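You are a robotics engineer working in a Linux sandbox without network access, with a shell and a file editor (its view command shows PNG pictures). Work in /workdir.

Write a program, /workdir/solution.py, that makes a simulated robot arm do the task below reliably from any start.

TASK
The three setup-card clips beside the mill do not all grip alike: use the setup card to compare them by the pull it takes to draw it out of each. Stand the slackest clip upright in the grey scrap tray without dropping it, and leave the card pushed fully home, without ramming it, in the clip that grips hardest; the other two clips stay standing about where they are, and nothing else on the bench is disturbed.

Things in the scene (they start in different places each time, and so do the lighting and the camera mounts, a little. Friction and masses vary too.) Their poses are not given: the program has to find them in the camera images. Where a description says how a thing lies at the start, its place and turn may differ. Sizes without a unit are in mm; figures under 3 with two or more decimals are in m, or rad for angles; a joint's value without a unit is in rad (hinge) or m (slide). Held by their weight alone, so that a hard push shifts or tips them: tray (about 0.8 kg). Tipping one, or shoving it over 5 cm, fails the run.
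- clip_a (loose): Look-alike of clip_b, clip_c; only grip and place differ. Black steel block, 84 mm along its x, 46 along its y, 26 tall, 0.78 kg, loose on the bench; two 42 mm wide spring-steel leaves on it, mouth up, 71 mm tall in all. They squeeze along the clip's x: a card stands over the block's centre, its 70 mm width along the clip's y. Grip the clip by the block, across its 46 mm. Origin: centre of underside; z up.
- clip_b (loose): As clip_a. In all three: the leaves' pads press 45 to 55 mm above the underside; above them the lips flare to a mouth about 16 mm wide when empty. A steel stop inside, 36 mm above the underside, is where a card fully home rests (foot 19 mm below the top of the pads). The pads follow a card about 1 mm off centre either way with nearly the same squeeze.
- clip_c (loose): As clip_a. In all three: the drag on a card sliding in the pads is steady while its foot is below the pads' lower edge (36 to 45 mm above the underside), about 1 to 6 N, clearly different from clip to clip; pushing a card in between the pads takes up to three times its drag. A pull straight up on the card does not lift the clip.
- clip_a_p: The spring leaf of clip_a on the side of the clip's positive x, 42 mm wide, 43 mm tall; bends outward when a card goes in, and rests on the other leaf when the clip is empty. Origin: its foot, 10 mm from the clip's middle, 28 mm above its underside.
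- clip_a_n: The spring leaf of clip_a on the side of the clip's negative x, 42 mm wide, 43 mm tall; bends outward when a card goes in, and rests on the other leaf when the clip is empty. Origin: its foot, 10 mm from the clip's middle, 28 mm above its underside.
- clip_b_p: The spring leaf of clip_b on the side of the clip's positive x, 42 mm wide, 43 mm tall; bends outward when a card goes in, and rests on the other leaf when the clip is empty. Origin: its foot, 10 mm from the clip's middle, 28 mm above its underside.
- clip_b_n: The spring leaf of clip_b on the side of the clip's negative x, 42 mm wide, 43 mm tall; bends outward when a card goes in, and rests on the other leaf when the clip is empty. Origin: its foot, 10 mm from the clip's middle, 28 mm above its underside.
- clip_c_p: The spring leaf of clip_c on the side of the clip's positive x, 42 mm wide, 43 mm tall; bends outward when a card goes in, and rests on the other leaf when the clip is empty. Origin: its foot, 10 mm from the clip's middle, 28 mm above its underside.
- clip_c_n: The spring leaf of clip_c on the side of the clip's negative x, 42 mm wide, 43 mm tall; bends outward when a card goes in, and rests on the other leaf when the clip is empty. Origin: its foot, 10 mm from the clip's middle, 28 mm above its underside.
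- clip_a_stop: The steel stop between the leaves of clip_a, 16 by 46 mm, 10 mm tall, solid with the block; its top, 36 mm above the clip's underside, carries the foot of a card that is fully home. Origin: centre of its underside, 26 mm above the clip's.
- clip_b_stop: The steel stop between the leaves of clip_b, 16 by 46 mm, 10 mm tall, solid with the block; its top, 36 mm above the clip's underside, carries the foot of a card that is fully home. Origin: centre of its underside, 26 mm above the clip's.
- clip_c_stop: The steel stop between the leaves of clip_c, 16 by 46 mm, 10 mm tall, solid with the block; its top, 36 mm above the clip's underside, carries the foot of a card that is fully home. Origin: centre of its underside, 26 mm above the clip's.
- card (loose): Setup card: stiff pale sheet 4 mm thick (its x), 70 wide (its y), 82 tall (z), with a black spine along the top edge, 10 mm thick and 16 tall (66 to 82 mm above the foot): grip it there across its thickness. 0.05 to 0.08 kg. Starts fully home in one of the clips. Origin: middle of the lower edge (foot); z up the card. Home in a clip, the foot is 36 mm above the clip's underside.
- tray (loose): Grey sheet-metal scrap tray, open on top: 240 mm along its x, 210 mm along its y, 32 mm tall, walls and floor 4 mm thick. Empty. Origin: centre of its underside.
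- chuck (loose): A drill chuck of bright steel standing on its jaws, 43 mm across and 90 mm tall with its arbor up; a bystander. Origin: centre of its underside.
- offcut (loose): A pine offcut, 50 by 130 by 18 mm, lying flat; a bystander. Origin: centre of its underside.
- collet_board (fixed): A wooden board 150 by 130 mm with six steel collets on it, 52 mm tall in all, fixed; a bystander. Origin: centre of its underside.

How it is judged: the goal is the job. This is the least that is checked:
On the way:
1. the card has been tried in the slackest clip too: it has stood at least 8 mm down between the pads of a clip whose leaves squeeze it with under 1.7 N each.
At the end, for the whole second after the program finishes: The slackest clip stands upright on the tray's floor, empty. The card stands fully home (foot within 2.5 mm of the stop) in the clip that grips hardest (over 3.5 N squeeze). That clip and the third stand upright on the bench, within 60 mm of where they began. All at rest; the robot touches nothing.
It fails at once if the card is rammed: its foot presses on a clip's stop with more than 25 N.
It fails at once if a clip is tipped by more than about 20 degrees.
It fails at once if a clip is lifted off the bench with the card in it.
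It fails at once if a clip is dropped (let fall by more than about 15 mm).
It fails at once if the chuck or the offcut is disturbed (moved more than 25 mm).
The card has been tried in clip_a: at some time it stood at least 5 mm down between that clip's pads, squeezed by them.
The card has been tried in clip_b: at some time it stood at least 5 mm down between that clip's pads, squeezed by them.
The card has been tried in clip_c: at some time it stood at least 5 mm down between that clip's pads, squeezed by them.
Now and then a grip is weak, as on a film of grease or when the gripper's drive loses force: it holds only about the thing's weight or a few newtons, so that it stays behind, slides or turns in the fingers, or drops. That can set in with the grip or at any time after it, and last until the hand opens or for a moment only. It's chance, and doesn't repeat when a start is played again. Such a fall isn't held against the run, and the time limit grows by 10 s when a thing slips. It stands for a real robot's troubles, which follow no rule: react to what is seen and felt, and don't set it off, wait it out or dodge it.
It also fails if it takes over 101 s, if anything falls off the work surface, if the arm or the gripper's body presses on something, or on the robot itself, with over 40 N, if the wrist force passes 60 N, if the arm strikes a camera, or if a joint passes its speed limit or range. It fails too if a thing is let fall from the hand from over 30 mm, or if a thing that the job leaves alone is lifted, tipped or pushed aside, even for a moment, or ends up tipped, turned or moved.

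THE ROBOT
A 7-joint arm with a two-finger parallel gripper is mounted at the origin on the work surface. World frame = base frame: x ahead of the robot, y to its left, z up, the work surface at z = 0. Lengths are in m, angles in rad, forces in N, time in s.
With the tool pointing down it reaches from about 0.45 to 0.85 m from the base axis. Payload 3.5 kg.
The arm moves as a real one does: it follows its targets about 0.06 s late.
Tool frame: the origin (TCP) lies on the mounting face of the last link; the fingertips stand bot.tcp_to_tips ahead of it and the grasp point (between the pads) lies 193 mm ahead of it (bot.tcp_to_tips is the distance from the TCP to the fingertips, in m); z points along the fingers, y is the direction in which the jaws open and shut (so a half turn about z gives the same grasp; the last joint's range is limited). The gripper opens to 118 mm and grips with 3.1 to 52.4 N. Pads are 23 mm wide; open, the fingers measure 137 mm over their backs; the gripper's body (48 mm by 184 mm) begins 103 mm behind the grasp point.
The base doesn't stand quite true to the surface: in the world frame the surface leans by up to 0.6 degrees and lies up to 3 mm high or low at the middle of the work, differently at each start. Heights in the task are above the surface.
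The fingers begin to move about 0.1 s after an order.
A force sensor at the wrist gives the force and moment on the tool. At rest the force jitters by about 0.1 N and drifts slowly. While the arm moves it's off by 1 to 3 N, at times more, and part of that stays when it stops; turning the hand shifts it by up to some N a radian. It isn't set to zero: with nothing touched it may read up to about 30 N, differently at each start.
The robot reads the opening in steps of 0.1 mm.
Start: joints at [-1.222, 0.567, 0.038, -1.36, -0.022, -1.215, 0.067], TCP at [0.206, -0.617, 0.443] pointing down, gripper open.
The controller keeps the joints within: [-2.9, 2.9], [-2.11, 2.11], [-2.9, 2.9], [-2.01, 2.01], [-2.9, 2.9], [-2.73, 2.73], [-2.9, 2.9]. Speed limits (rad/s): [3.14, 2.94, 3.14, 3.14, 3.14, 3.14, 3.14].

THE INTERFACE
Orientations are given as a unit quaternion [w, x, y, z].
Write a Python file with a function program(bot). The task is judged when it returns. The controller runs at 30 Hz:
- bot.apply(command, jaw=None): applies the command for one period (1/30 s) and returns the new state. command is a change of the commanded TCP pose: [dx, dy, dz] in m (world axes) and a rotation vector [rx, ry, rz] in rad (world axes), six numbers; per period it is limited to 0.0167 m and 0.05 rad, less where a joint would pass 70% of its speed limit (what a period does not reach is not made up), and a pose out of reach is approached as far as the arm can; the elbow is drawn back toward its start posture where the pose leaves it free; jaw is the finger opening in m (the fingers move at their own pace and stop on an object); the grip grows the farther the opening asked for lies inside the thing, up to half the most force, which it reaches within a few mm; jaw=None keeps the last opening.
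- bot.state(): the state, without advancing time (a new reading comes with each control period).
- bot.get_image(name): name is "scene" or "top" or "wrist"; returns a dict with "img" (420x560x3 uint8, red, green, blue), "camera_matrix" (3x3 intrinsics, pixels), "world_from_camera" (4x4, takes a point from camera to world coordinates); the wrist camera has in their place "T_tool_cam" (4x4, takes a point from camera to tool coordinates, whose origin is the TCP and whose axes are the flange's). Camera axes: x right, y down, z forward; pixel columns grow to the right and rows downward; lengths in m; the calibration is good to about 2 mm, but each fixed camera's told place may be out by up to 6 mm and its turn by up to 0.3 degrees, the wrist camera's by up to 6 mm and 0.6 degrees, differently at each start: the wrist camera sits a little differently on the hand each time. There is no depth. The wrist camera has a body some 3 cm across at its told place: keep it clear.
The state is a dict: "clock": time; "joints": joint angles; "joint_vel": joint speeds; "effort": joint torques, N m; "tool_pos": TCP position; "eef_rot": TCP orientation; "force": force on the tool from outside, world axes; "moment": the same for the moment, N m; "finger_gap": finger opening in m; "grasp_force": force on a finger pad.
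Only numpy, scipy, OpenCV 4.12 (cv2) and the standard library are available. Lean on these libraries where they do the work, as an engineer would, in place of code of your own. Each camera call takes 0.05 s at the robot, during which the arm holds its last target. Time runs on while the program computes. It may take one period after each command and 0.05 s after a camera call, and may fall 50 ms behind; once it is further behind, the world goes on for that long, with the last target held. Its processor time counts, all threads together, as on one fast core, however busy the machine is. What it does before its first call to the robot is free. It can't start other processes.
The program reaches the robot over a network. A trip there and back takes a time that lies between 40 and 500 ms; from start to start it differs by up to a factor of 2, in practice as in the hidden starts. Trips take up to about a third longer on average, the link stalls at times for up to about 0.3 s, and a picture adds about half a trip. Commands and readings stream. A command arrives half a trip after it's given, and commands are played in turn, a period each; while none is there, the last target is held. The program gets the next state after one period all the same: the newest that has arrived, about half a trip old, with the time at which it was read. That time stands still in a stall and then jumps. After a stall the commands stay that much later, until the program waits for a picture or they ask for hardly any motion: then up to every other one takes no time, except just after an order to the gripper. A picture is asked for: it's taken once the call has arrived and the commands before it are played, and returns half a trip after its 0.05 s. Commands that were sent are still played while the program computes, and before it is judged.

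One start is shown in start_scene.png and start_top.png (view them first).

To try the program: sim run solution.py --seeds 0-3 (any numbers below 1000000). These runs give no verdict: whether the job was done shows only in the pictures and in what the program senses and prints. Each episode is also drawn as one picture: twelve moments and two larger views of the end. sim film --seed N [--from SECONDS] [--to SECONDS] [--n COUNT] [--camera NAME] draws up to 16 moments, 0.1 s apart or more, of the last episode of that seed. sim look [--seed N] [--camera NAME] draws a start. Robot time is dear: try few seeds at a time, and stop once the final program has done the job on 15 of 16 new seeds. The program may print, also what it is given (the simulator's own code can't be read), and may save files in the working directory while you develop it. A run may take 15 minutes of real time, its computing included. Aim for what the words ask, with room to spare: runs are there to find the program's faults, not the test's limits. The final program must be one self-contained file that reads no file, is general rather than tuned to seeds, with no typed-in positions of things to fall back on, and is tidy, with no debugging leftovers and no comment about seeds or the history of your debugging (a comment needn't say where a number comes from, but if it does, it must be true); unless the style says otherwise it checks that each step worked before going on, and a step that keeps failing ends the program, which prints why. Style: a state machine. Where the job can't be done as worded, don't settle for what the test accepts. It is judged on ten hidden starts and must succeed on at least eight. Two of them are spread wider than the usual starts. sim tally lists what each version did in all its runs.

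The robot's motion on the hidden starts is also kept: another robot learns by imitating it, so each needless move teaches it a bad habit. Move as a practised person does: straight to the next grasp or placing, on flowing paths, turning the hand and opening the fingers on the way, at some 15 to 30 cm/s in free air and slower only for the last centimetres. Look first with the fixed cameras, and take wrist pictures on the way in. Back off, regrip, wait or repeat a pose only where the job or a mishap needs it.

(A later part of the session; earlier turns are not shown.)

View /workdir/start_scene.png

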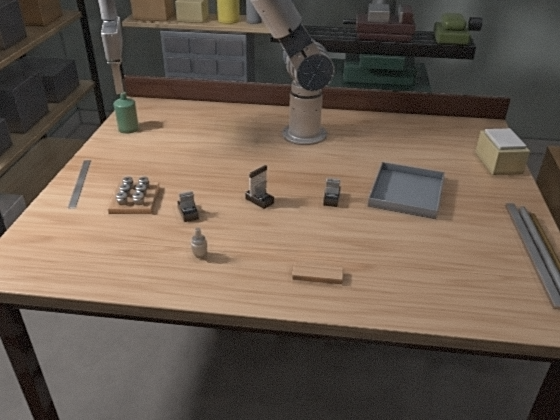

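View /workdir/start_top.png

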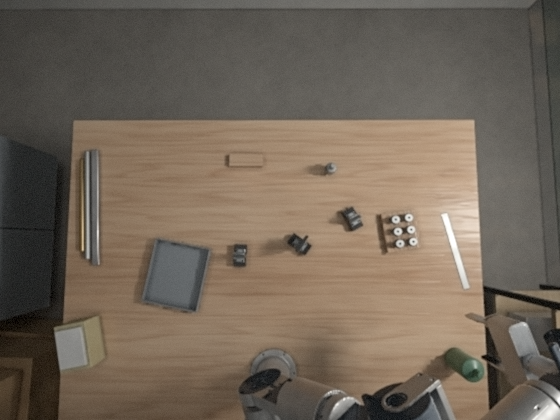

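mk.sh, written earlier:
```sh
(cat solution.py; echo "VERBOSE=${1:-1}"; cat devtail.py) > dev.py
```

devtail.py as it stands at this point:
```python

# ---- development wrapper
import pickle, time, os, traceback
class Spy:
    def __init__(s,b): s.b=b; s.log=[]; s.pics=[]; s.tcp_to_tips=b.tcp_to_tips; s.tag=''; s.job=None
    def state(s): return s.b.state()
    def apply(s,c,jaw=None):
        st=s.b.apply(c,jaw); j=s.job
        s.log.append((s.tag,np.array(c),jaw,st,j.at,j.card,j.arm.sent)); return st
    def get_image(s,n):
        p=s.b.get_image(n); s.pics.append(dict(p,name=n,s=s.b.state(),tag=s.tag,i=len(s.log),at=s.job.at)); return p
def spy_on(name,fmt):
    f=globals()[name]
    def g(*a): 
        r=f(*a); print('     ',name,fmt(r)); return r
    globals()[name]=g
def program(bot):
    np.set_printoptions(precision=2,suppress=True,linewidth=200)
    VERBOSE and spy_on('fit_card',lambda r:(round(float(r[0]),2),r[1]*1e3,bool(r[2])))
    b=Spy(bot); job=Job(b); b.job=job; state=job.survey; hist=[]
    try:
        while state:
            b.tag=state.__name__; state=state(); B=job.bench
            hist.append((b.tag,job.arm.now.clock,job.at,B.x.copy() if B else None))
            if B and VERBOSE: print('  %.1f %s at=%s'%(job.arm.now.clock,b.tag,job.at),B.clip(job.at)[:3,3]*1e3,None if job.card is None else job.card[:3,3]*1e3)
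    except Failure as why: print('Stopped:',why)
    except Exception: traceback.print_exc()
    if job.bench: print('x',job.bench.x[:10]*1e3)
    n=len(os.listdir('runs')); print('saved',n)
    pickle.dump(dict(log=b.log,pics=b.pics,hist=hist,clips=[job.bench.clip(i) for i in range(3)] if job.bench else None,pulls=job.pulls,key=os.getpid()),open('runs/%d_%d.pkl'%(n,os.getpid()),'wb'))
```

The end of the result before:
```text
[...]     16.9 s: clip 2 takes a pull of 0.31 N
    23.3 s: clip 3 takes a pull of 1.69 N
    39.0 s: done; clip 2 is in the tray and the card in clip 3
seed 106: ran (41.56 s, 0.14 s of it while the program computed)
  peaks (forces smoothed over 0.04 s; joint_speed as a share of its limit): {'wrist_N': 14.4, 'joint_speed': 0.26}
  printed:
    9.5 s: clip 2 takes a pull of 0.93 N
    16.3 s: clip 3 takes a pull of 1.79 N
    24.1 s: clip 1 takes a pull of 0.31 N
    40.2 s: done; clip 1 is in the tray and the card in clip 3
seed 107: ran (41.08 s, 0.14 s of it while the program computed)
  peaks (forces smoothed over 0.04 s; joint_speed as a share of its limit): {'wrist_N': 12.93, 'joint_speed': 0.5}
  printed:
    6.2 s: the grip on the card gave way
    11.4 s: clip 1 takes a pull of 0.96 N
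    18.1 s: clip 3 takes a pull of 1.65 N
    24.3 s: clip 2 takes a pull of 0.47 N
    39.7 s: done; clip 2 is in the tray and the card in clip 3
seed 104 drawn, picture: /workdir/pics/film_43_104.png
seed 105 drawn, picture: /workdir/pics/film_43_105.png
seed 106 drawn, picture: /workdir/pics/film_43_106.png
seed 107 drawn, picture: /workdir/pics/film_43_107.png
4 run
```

```bash
cd /workdir && cat > ends.py <<'E'
import sys,glob,cv2,numpy as np,os
rows=[]
for s in sys.argv[1:]:
    f=max(glob.glob('pics/film_*_%s.png'%s),key=os.path.getmtime); im=cv2.imread(f)
    a=cv2.resize(im[60:200,0:300],None,fx=2.15,fy=2.15,interpolation=cv2.INTER_CUBIC)[:300]
    b=cv2.resize(im[510:650,900:1200],None,fx=2.15,fy=2.15,interpolation=cv2.INTER_CUBIC)[:300]
    c=cv2.resize(im[675:,:600],(400,300))
    r=np.hstack([a,b,c]); cv2.putText(r,s,(5,25),0,.9,(0,255,255),2); rows.append(r)
cv2.imwrite('m.png',np.vstack(rows))
E
python3 ends.py 104 105 106 107
```

View /workdir/m.png

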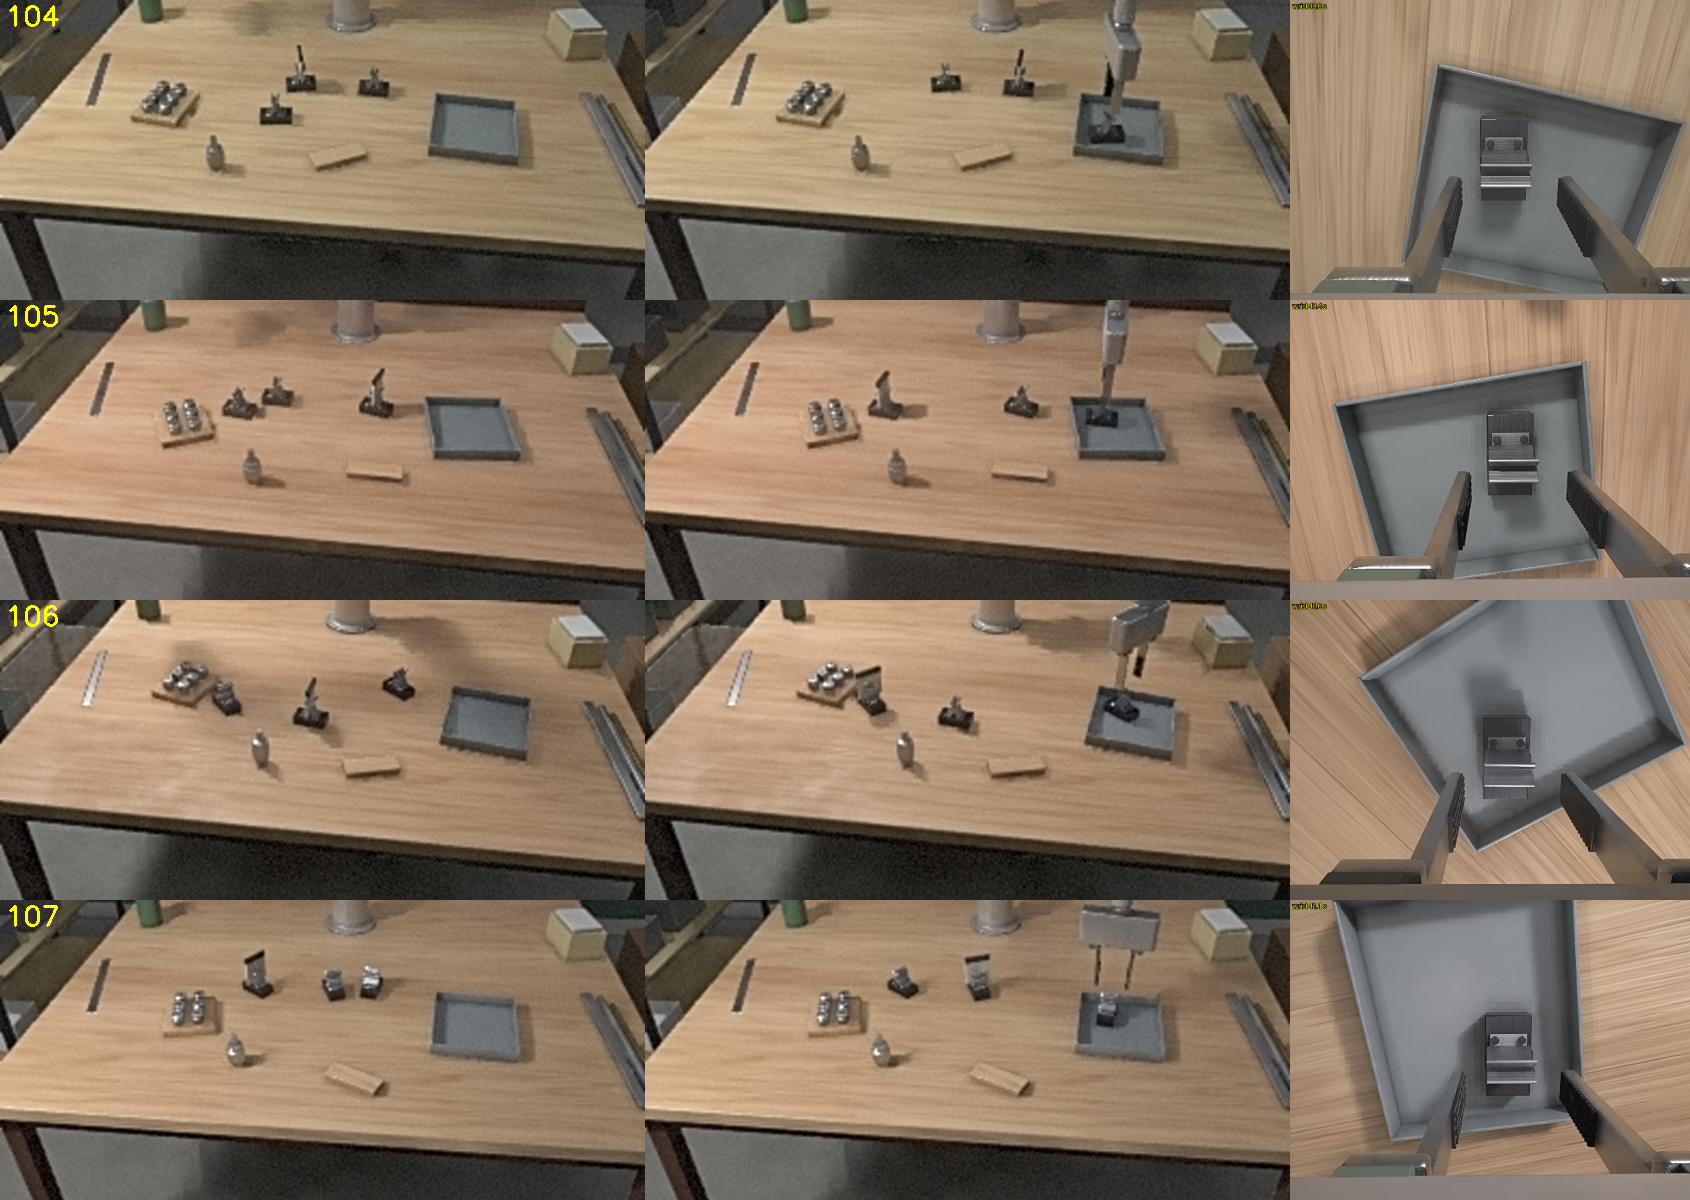

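```bash
cd /workdir && sim run solution.py --seeds 108-111 | grep -v drawn; python3 ends.py 108 109 110 111
```

View /workdir/m.png

```text
seed 108: ran (37.34 s, 0.21 s of it while the program computed)
  peaks (forces smoothed over 0.04 s; joint_speed as a share of its limit): {'wrist_N': 18.91, 'joint_speed': 0.46}
  printed:
    8.2 s: clip 3 takes a pull of 0.94 N
    14.8 s: clip 1 takes a pull of 1.74 N
    22.2 s: clip 2 takes a pull of 0.21 N
    36.0 s: done; clip 2 is in the tray and the card in clip 1
seed 109: ran (40.05 s, 0.15 s of it while the program computed)
  peaks (forces smoothed over 0.04 s; joint_speed as a share of its limit): {'wrist_N': 15.46, 'joint_speed': 0.26}
  printed:
    8.6 s: clip 1 takes a pull of 0.97 N
    15.1 s: clip 3 takes a pull of 1.64 N
    22.2 s: clip 2 takes a pull of 0.28 N
    38.7 s: done; clip 2 is in the tray and the card in clip 3
seed 110: ran (41.24 s, 0.16 s of it while the program computed)
  peaks (forces smoothed over 0.04 s; joint_speed as a share of its limit): {'wrist_N': 18.21, 'joint_speed': 0.31}
  printed:
    9.1 s: clip 2 takes a pull of 0.85 N
    15.8 s: clip 1 takes a pull of 1.94 N
    23.6 s: clip 3 takes a pull of 0.41 N
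    39.9 s: done; clip 3 is in the tray and the card in clip 1
seed 111: ran (39.05 s, 0.2 s of it while the program computed)
  peaks (forces smoothed over 0.04 s; joint_speed as a share of its limit): {'wrist_N': 13.34, 'joint_speed': 0.23}
  printed:
    8.8 s: clip 1 takes a pull of 0.95 N
    15.1 s: clip 2 takes a pull of 1.58 N
    22.5 s: clip 3 takes a pull of 0.16 N
    37.7 s: done; clip 3 is in the tray and the card in clip 2
4 run
```

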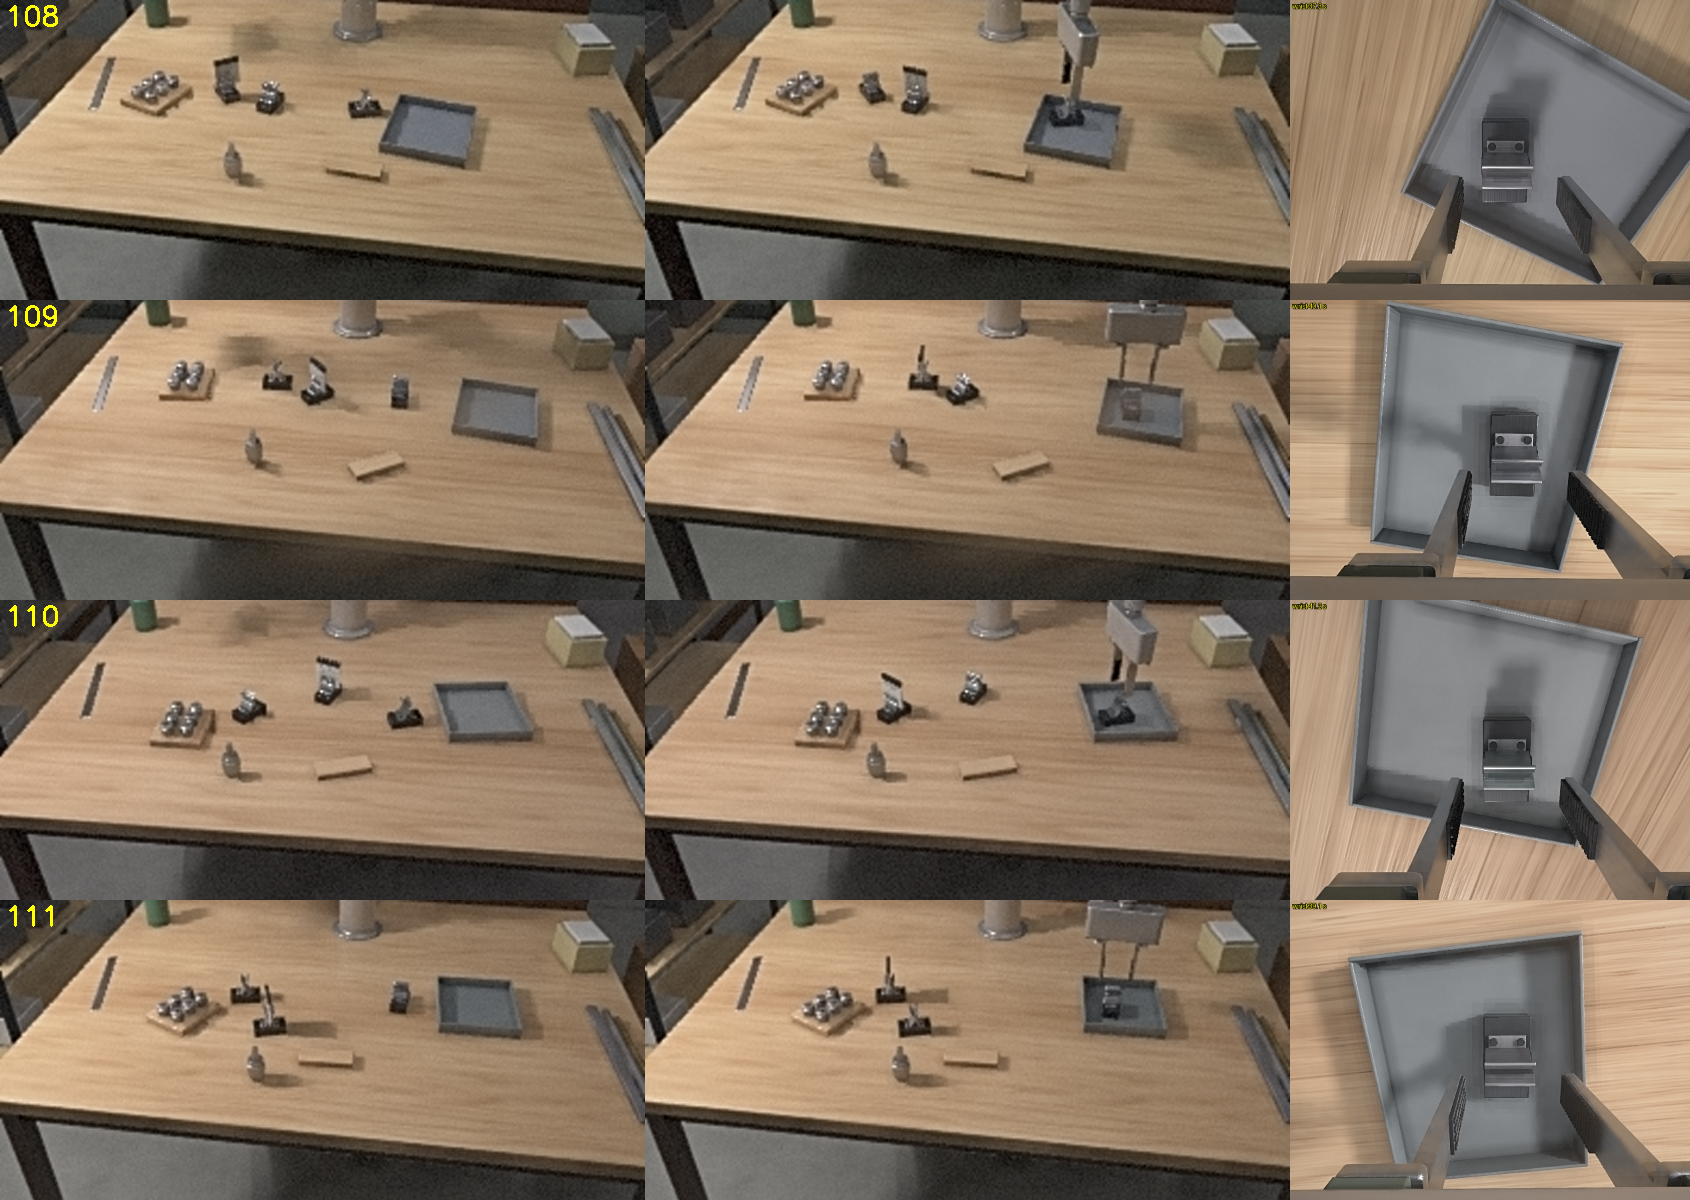

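```bash
cd /workdir && sim run solution.py --seeds 112-115 | grep -v drawn; python3 ends.py 112 113 114 115
```

View /workdir/m.png

```text
seed 112: ran (51.53 s, 0.2 s of it while the program computed)
  peaks (forces smoothed over 0.04 s; joint_speed as a share of its limit): {'wrist_N': 10.07, 'joint_speed': 0.46}
  printed:
    7.0 s: the grip on the card gave way
    12.3 s: clip 2 takes a pull of 0.91 N
    18.6 s: clip 3 takes a pull of 1.58 N
    25.5 s: the grip on the card gave way
    32.0 s: clip 1 takes a pull of 0.17 N
    50.2 s: done; clip 1 is in the tray and the card in clip 3
seed 113: ran (38.0 s, 0.14 s of it while the program computed)
  peaks (forces smoothed over 0.04 s; joint_speed as a share of its limit): {'wrist_N': 14.05, 'joint_speed': 0.52}
  printed:
    8.1 s: clip 2 takes a pull of 0.87 N
    15.1 s: clip 3 takes a pull of 0.32 N
    21.7 s: clip 1 takes a pull of 1.58 N
    36.6 s: done; clip 3 is in the tray and the card in clip 1
seed 114: ran (38.73 s, 0.15 s of it while the program computed)
  peaks (forces smoothed over 0.04 s; joint_speed as a share of its limit): {'wrist_N': 14.18, 'joint_speed': 0.34}
  printed:
    9.0 s: clip 1 takes a pull of 0.73 N
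    15.8 s: clip 3 takes a pull of 0.52 N
    22.1 s: clip 2 takes a pull of 1.55 N
    37.4 s: done; clip 3 is in the tray and the card in clip 2
seed 115: ran (41.18 s, 0.14 s of it while the program computed)
  peaks (forces smoothed over 0.04 s; joint_speed as a share of its limit): {'wrist_N': 14.33, 'joint_speed': 0.36}
  printed:
    6.4 s: the grip on the card gave way
    11.5 s: clip 1 takes a pull of 0.94 N
    18.1 s: clip 3 takes a pull of 0.34 N
    25.0 s: clip 2 takes a pull of 1.62 N
    39.8 s: done; clip 3 is in the tray and the card in clip 2
4 run
```

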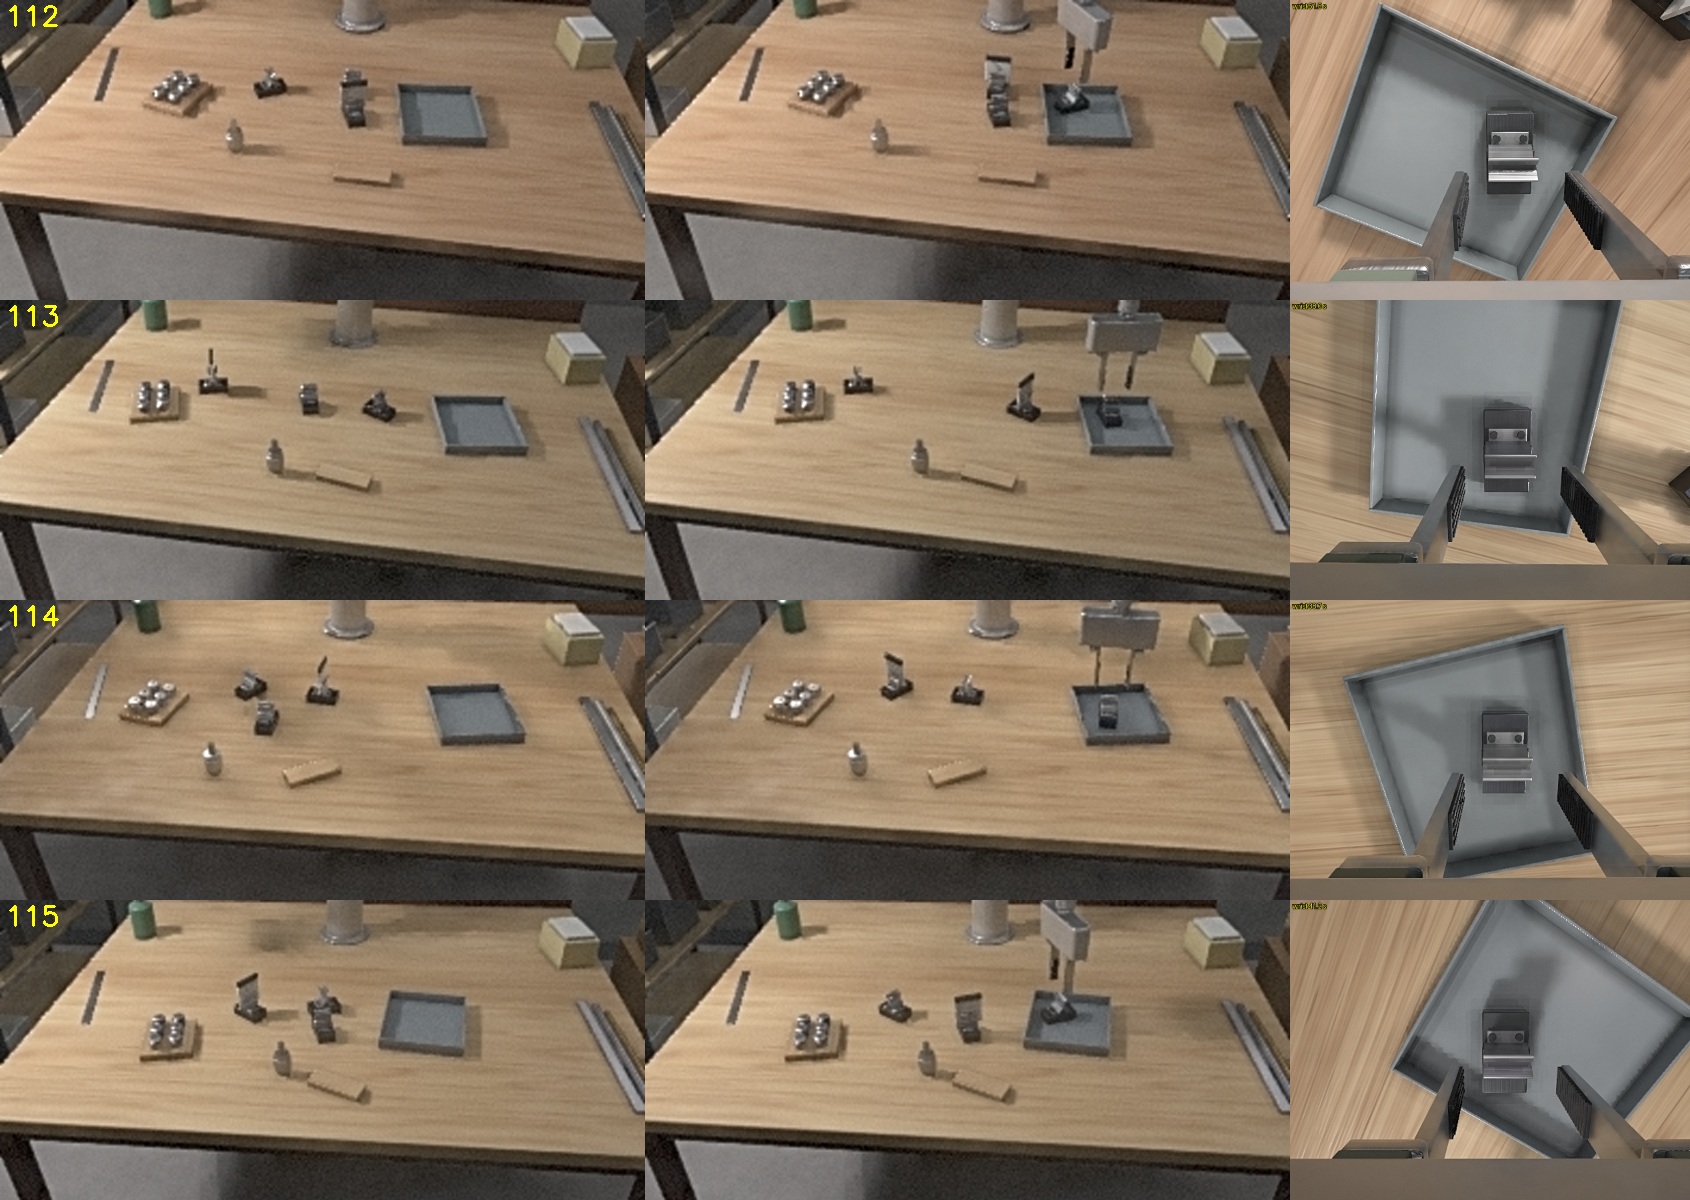

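```bash
cd /workdir && cat > t21.py <<'E'
import pickle,glob,numpy as np
for f in sorted(glob.glob('runs/*.pkl'),key=lambda f:int(f.split('/')[1].split('_')[0])):
    d=pickle.load(open(f,'rb')); L=d['log']; out=[]
    i=0
    while i<len(L):
        if L[i][0]=='draw' and (i==0 or L[i-1][0]!='draw'):
            j=i
            while j<len(L) and L[j][0]=='draw': j+=1
            z=np.array([l[3]['tool_pos'][2] for l in L[i:j]]); sq=np.array([l[3]['grasp_force'] for l in L[i:j]])
            z0=L[i-1][3]['tool_pos'][2]
            low=np.flatnonzero(sq<24.9)
            out.append('%5.1f(%4.1f)'%((z[low[-1]]-z0)*1e3,sq[-1]) if len(low) else '    -      ')
            i=j
        else: i+=1
    print(f.split('/')[1].split('_')[0],*out)
E
python3 t21.py
```

```text
0     -           -           -      
1
2
3   0.9(26.1)     -           -      
4  -0.1(26.2)     -           -      
5  -0.2(26.2)     -           -           -      
6   0.0(26.2)     -           -           -           -      
7   0.7(26.2)     -           -      
8  -0.2(26.2)     -           -      
9  -0.0(26.2)     -           -      
10  -0.2(26.1)  -0.1(26.2)     -           -      
11  16.2(26.2)  -0.2(26.2)     -           -      
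12   0.5(26.2)     -           -      
13  -0.1(26.2)  -0.4(26.2)  -0.4(26.2)
14  -0.0(26.2)  -0.7(26.2)  -0.8(26.2)
15   1.6(26.1)   0.7( 8.4)  -0.5(26.2)  -1.0(26.2)
16  -0.0(26.2)  -1.1(26.2)  -1.8(26.2)
17  29.9( 0.0)
18  19.8( 0.0)
19  20.1( 0.0)
20  19.8( 0.0)   1.7(26.2)  -0.5(26.2)  -0.2(26.2)
21   2.6(26.2)     -           -      
22   2.6(26.2)     -           -      
23   0.5(26.2)     -           -      
24   3.3(26.2)     -           -
```

```bash
cd /workdir && sh mk.sh 0 && sed 's/        while state:\n//; s/^            b.tag=state.__name__; state=state()/            if state.__name__ in ("carry_card","put_card_back"): break\n&/' dev.py > devshort.py && sim run devshort.py --seeds 107,112,115 | grep -v drawn; python3 t21.py | tail -3
```

```text
seed 107: ran (9.82 s, 0.14 s of it while the program computed)
  peaks (forces smoothed over 0.04 s; joint_speed as a share of its limit): {'wrist_N': 10.26, 'joint_speed': 0.17}
  printed:
    8.4 s: clip 1 takes a pull of 0.96 N
    x [ -3.3   -0.63  -1.93  -0.68   5.85   4.51  -0.93   0.98   0.03 240.38]
    saved 25
seed 112: ran (10.57 s, 0.14 s of it while the program computed)
  peaks (forces smoothed over 0.04 s; joint_speed as a share of its limit): {'wrist_N': 7.11, 'joint_speed': 0.17}
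  printed:
    9.2 s: clip 2 takes a pull of 0.98 N
    x [ -4.12  -0.93   1.35  -1.78  -0.65   2.44  -3.21  -0.44  -2.81 239.59]
    saved 27
seed 115: ran (9.92 s, 0.13 s of it while the program computed)
  peaks (forces smoothed over 0.04 s; joint_speed as a share of its limit): {'wrist_N': 9.84, 'joint_speed': 0.15}
  printed:
    8.5 s: clip 1 takes a pull of 1.02 N
    x [ -3.11   1.96  -3.15  -5.17   8.91 -13.34  -2.62   0.53   0.75 229.71]
    saved 26
3 run
25   1.5(26.0)
26   2.0(26.1)
27   1.6(26.2)
```

```bash
cd /workdir && sim run solution.py --seeds 116-119 | grep -v drawn; python3 ends.py 116 117 118 119; sim tally | tail -8
```

View /workdir/m.png

```text
seed 116: ran (49.18 s, 0.16 s of it while the program computed)
  peaks (forces smoothed over 0.04 s; joint_speed as a share of its limit): {'wrist_N': 15.02, 'joint_speed': 0.44}
  printed:
    6.2 s: the grip on the card gave way
    11.5 s: clip 3 takes a pull of 0.78 N
    18.4 s: clip 2 takes a pull of 1.45 N
    25.1 s: clip 1 takes a pull of 0.63 N
    30.6 s: clip 1 takes a pull of 0.43 N
    47.8 s: done; clip 1 is in the tray and the card in clip 2
seed 117: ran (53.03 s, 0.2 s of it while the program computed)
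  peaks (forces smoothed over 0.04 s; joint_speed as a share of its limit): {'wrist_N': 15.58, 'joint_speed': 0.36}
  printed:
    9.7 s: clip 2 takes a pull of 0.84 N
    16.4 s: the grip on the card gave way
    21.4 s: the grip on the card gave way
    27.4 s: clip 1 takes a pull of 1.60 N
    33.7 s: clip 3 takes a pull of 0.33 N
    51.7 s: done; clip 3 is in the tray and the card in clip 1
seed 118: ran (41.73 s, 0.21 s of it while the program computed)
  peaks (forces smoothed over 0.04 s; joint_speed as a share of its limit): {'wrist_N': 9.85, 'joint_speed': 0.34}
  printed:
    9.6 s: clip 2 takes a pull of 0.99 N
    16.6 s: clip 1 takes a pull of 1.71 N
    23.5 s: clip 3 takes a pull of 0.33 N
    40.4 s: done; clip 3 is in the tray and the card in clip 1
seed 119: ran (38.39 s, 0.14 s of it while the program computed)
  peaks (forces smoothed over 0.04 s; joint_speed as a share of its limit): {'wrist_N': 43.4, 'joint_speed': 0.28}
  printed:
    9.3 s: the grip on the card gave way
    16.1 s: clip 2 takes a pull of 0.99 N
    20.3 s: the card slid in the fingers
    22.8 s: the card slid in the fingers
    29.1 s: too few force readings came through
    32.8 s: the card slid in the fingers
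    Stopped: the card slid in the fingers, 4 times
4 run
version 12, snap.py: 7 runs, on seeds 26,31,38,40,42,58,71; peak wrist force 0 N, highest fall 0 mm, largest shift of a thing to be left alone 0 mm
version 13, devf.py: 1 runs, on seeds 15; peak wrist force 5 N, highest fall 3 mm, largest shift of a thing to be left alone 0 mm
version 14, devf.py: 1 runs, on seeds 30; peak wrist force 6 N, highest fall 0 mm, largest shift of a thing to be left alone 0 mm
version 15, devf.py: 1 runs, on seeds 30; peak wrist force 28 N, highest fall 50 mm, largest shift of a thing to be left alone 0 mm
version 16, solution.py: 4 runs, on seeds 100-103; peak wrist force 35 N, highest fall 0 mm, largest shift of a thing to be left alone 0 mm
version 17, dev.py: 2 runs, on seeds 101,103; peak wrist force 27 N, highest fall 0 mm, largest shift of a thing to be left alone 0 mm
version 18, solution.py as it stands: 16 runs, on seeds 104-119; peak wrist force 43 N, highest fall 0 mm, largest shift of a thing to be left alone 0 mm
version 19, devshort.py: 3 runs, on seeds 107,112,115; peak wrist force 10 N, highest fall 0 mm, largest shift of a thing to be left alone 0 mm
```

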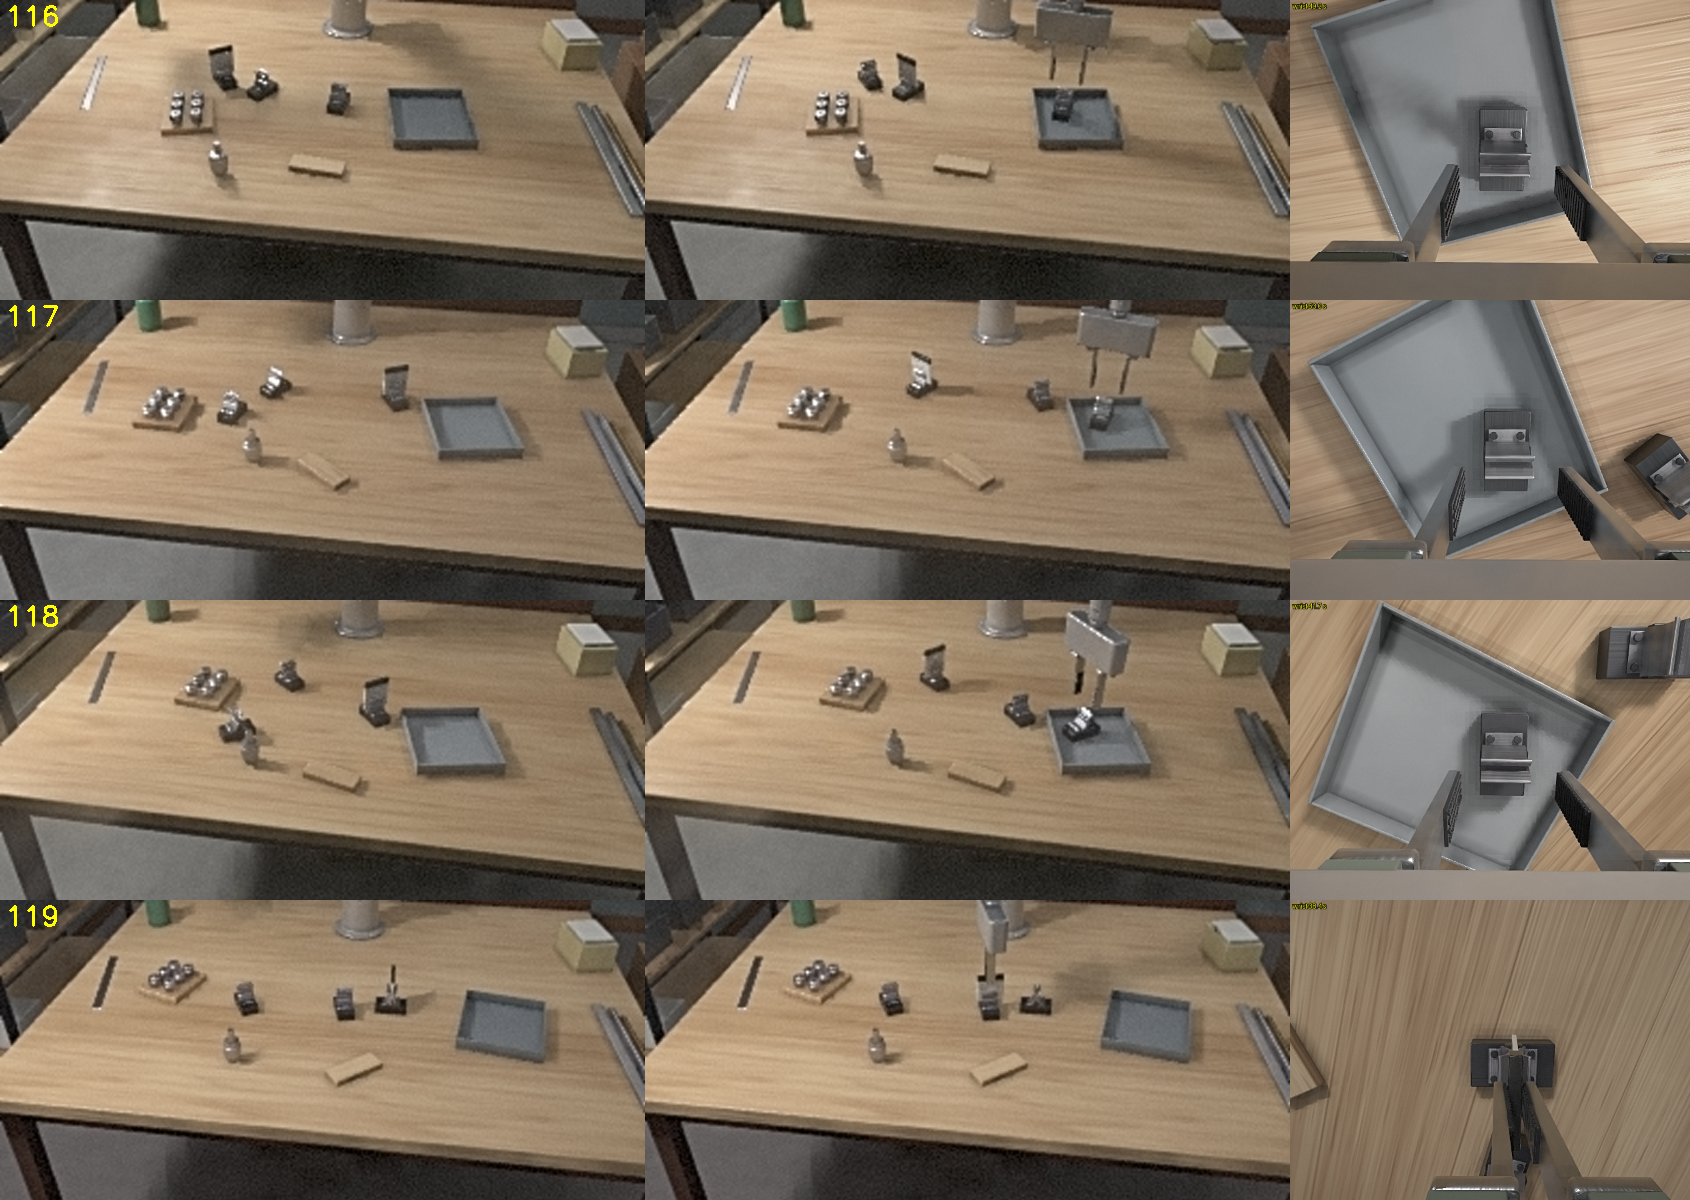

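```bash
cd /workdir && sim film --seed 119 --from 7 --to 22 --n 16 --camera wrist; cp $(ls -t pics/*119* | head -1) a.png; sim film --seed 119 --from 22 --to 38 --n 16 --camera wrist;  cp $(ls -t pics/*119* | head -1) b.png
```

View /workdir/a.png

View /workdir/b.png

```text
picture: /workdir/pics/part_1_119.png
picture: /workdir/pics/part_2_119.png
```

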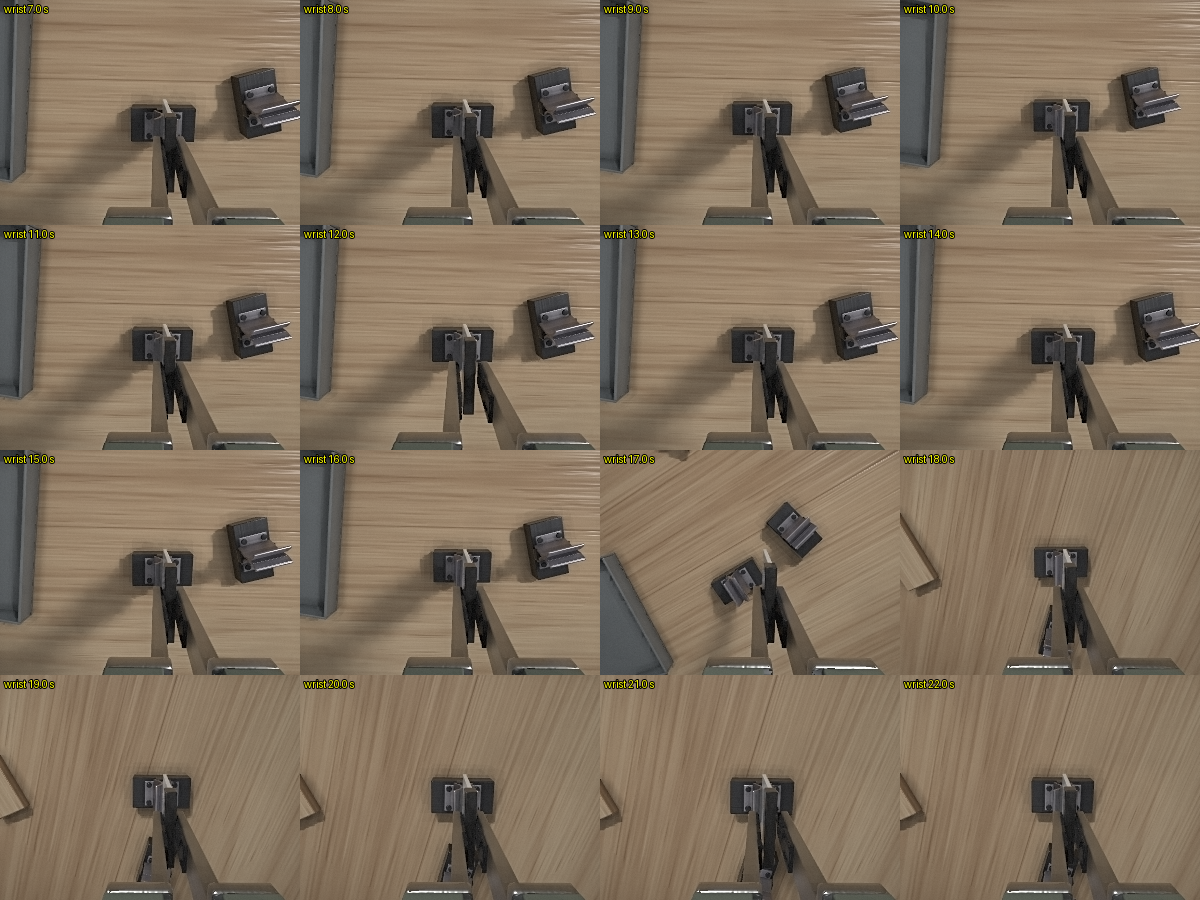

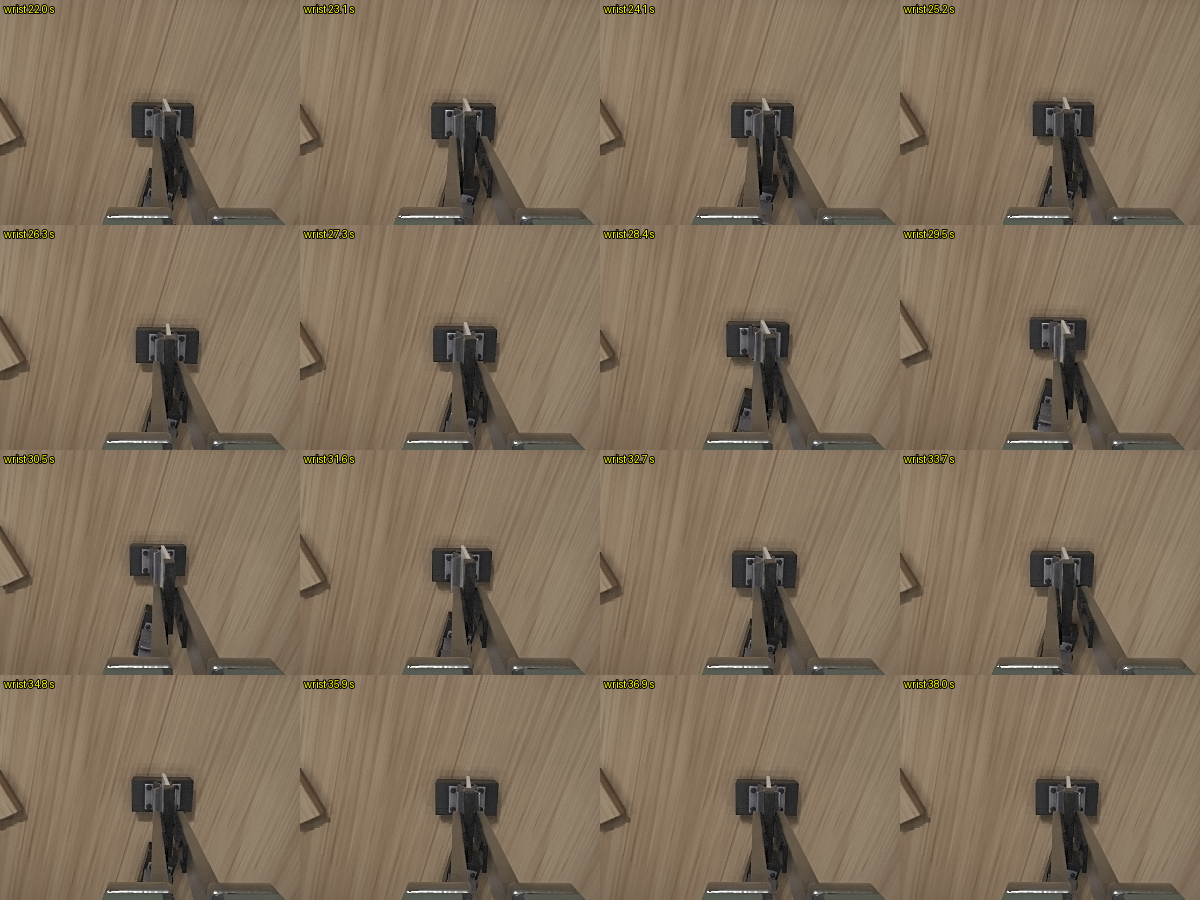

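```bash
cd /workdir && cat t17.py | head -60; cat replay.py | head -50; ls; ls starts 2>/dev/null | head
```

```text
from replay import *; import time
np.set_printoptions(precision=2)
sets=[(f,pickle.load(open(f,'rb')),None) for f in sorted(glob.glob('S/s*.pkl'))]
for n in [0]+list(range(3,18)): D=load(n); sets.append((n,dict(top=D['pics'][0],scene=D['pics'][1]),[h[3] for h in D['hist'] if h[0]!='set_clip_down' and h[0]!='check_clip'][-1][10:].reshape(3,3)))
for f,D,x in sets:
    t=time.process_time(); top,scene=[View(D[n],D[n]['world_from_camera']) for n in('top','scene')]; plan=plan_view(top,.032); tray=find_tray(plan); C=find_clips(top,scene,plan,tray); t=time.process_time()-t
    e=[] if x is None else [min((np.hypot(*(c.pose[:2,3]-q[:2]))*1e3,np.degrees((yaw_of(c.pose)-q[2]+np.pi/2)%np.pi-np.pi/2)) for q in x) for c in C[:3]]
    print(f,'%.2f'%t,np.array([c.score for c in C[:4]]),np.sort([c.card for c in C[:3]]),np.round(e).tolist())
D=pickle.load(open('d/p0_0.pkl','rb')); ims=[]
for s in range(18,84):
    pic=lambda n:dict(D[n],img=cv2.imread(f'L/{n}_{s}.png')[...,::-1].copy())
    top,scene=[View(pic(n),D[n]['world_from_camera']) for n in('top','scene')]; plan=plan_view(top,.032); tray=find_tray(plan); C=find_clips(top,scene,plan,tray)
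    if s>23:
        B=Bench(D['wrist']['T_tool_cam'],[np.eye(4)]*3); ok=B.calibrate(pic('wrist'),.1179)
        if not ok or np.abs(B.x[:3]).max()>.0062 or np.abs(B.x[3:6]).max()>.014: print(s,ok,B.x[:6]*1e3)
    im=top.img[...,::-1].copy()
    for p,b in [(c.pose,BLOCK) for c in C[:3]]+[(tray,TRAY)]: cv2.polylines(im,[top.pixels(p,corners(b)[[1,3,7,5]]).round().astype(np.int32)],True,(0,255,0))
    ims.append(im[150:325,110:440])
cv2.imwrite('m.png',np.vstack([np.hstack(ims[k:k+6]) for k in range(0,66,6)]))
from show import *; import solution as S, importlib; from solution import *
from multiprocessing import Pool
np.set_printoptions(precision=1,suppress=True,linewidth=200)
def tool_of(s): return frame(s['tool_pos'],R_of(s).as_rotvec())
def exits(D):
    out={}; cur=[]
    for l in D['log']+[('end',)]:
        if l[0]=='draw': cur.append(l)
        elif cur:
            t,i=np.unique([c[3]['clock'] for c in cur],return_index=True); z=np.array([c[3]['tool_pos'][2] for c in cur])[i]; f=np.array([c[3]['force'][2] for c in cur])[i]
            h=[h for h in D['hist'] if h[1]>=t[-1]][0]; x=h[3]; at=cur[0][4]; mid=np.array([D['hist'][0][3][10+3*j:12+3*j] for j in range(3)]).mean(0)
            off=x[6]+x[7:9]@(x[10+3*at:12+3*at]-mid)+cur[0][5][2,3]; m=(z>z.min()+.001)&(z-off<.065)
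            if m.sum()>25: p,e=pull_from(t[m],z[m]-off,f[m]); out.setdefault(at,(e+off,p))
            cur=[]
    return out
def run(n):
    D=load(n); P=D['pics']; res=[]; E=exits(D); fails=0
    top,scene=[View(p,p['world_from_camera']) for p in P[:2]]; x0=D['hist'][0][3]
    for k in range(6):
        rng=np.random.default_rng(k); d=rng.normal(size=(3,3))*[.004,.004,.04]*(k>0)
        B=Bench(P[2]['T_tool_cam'],[frame([*(x0[10+3*j:12+3*j]+d[j,:2]),0],UP*(x0[12+3*j]+d[j,2])) for j in range(3)])
        fails+=not B.calibrate(P[2],P[2]['s']['finger_gap']); first={}
        for p in P[3:]:
            if p['tag'] not in('find_card','grip_card','aim_card','insert'): continue
            tool=tool_of(p['s']); hold=p['tag']!='find_card'; card=D['log'][p['i']-1][5]
            v=View(p,tool@B.mount()); b=[(tool,q) for q in finger_boxes(p['s']['finger_gap'])]+[(tool@card,q) for q in (SHEET,SPINE) if hold]
            fails+=not B.refine(p['at'],v,tool,b,not hold)
            if p['tag']=='grip_card' or (p['tag']=='aim_card' and p['at'] not in first): first.setdefault(p['at'],B.clip(p['at'])[:3,3].copy())
            if p['tag']=='insert' and len(first)==3: break
        res.append(first)
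    o=[i for i in res[0] if i in E]; A=np.array([[r[i] for i in res[0]] for r in res])*1e3
    e=np.array([[E[i][0]-r[i][2] for i in o] for r in res])*1e3
    return n,fails,np.ptp(A,axis=0).max(),A[0,:,2],(e[:,1:]-e[:,:1]) if len(o)>1 else np.zeros((6,0))
if __name__=='__main__':
    ns=[int(a) for a in sys.argv[1:]] or [0]+list(range(3,19)); al=[]
    for n,f,sp,z,e in Pool(4).map(run,ns):
        print(n,'fails',f,'spread %.1f'%sp,'z',z,'felt-seen',e[0])
        if n not in(10,11,15,17,18): al+=list(e.ravel())
    print('rms %.2f max %.2f'%(np.sqrt(np.mean(np.square(al))),np.abs(al).max()))
L
S
a.png
a10.png
a11.png
b.png
b10.png
b11.png
d
dev.py
devf.py
devshort.py
devtail.py
ends.py
fault.py
keep.py
m.png
m2.png
m3.png
m4.png
m5.png
mk.sh
peaks.py
pics
pl.py
plot.py
probe0.py
probe1.py
probe2.py
probe3.py
prof.py
replay.py
runs
show.py
snap.py
sol_prev.py
solution.py
start_scene.png
start_top.png
t1.py
t10.py
t11.py
t12.py
t13.py
t14.py
t15.py
t16.py
t17.py
t18.py
t2.py
t20.py
t21.py
t3.py
t4.py
t5.py
t6.py
t7.py
t8.py
t9.py
vis.py
```

```bash
cd /workdir && cat > t22.py <<'E'
from replay import *
D=pickle.load(open('d/p0_0.pkl','rb')); K=D['wrist']['camera_matrix']; M=D['wrist']['T_tool_cam']; print(M,K)
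hit=0;n=0;both=0
for s in range(18,84):
    pic=lambda n:dict(D[n],img=cv2.imread(f'L/{n}_{s}.png')[...,::-1].copy())
    top,scene=[View(pic(n),D[n]['world_from_camera']) for n in('top','scene')]; plan=plan_view(top,.032); tray=find_tray(plan); C=[c.pose for c in find_clips(top,scene,plan,tray)[:3]]
    top.K=K; r=[]
    for i in range(3):
        o=[]
        for flip in(0,1):
            h=0
            for H in(HOME,HOVER):
                tool=pointing_down(carry(C[i],UP*(H+CARD_REACH)),yaw_of(C[i])+np.pi/2+flip*np.pi); top.camera=tool@M
                m=top.cover([(C[j],b) for j in range(3) if j!=i for b in(BLOCK,LEAVES)],2)
                for side in(-1,1):
                    u=top.pixels(tool@card_in_tool(0,CARD_REACH),np.array([0,side*.036,.082])).round().astype(int); h|=m[u[1],u[0]]
            o.append(h)
        r.append(np.mean(o))
    n+=1; hit+=1-np.prod(1-np.array(r)); both+=max(r)==1
print(n,hit/n,both)
E
python3 t22.py
```

```text
[[-0.  -1.  -0.2  0.1]
 [ 1.  -0.  -0.  -0. ]
 [ 0.  -0.2  1.   0. ]
 [ 0.   0.   0.   1. ]] [[396.6   0.  279.7]
 [  0.  396.6 216.1]
 [  0.    0.    1. ]]
66 0.1553030303030303 0
```

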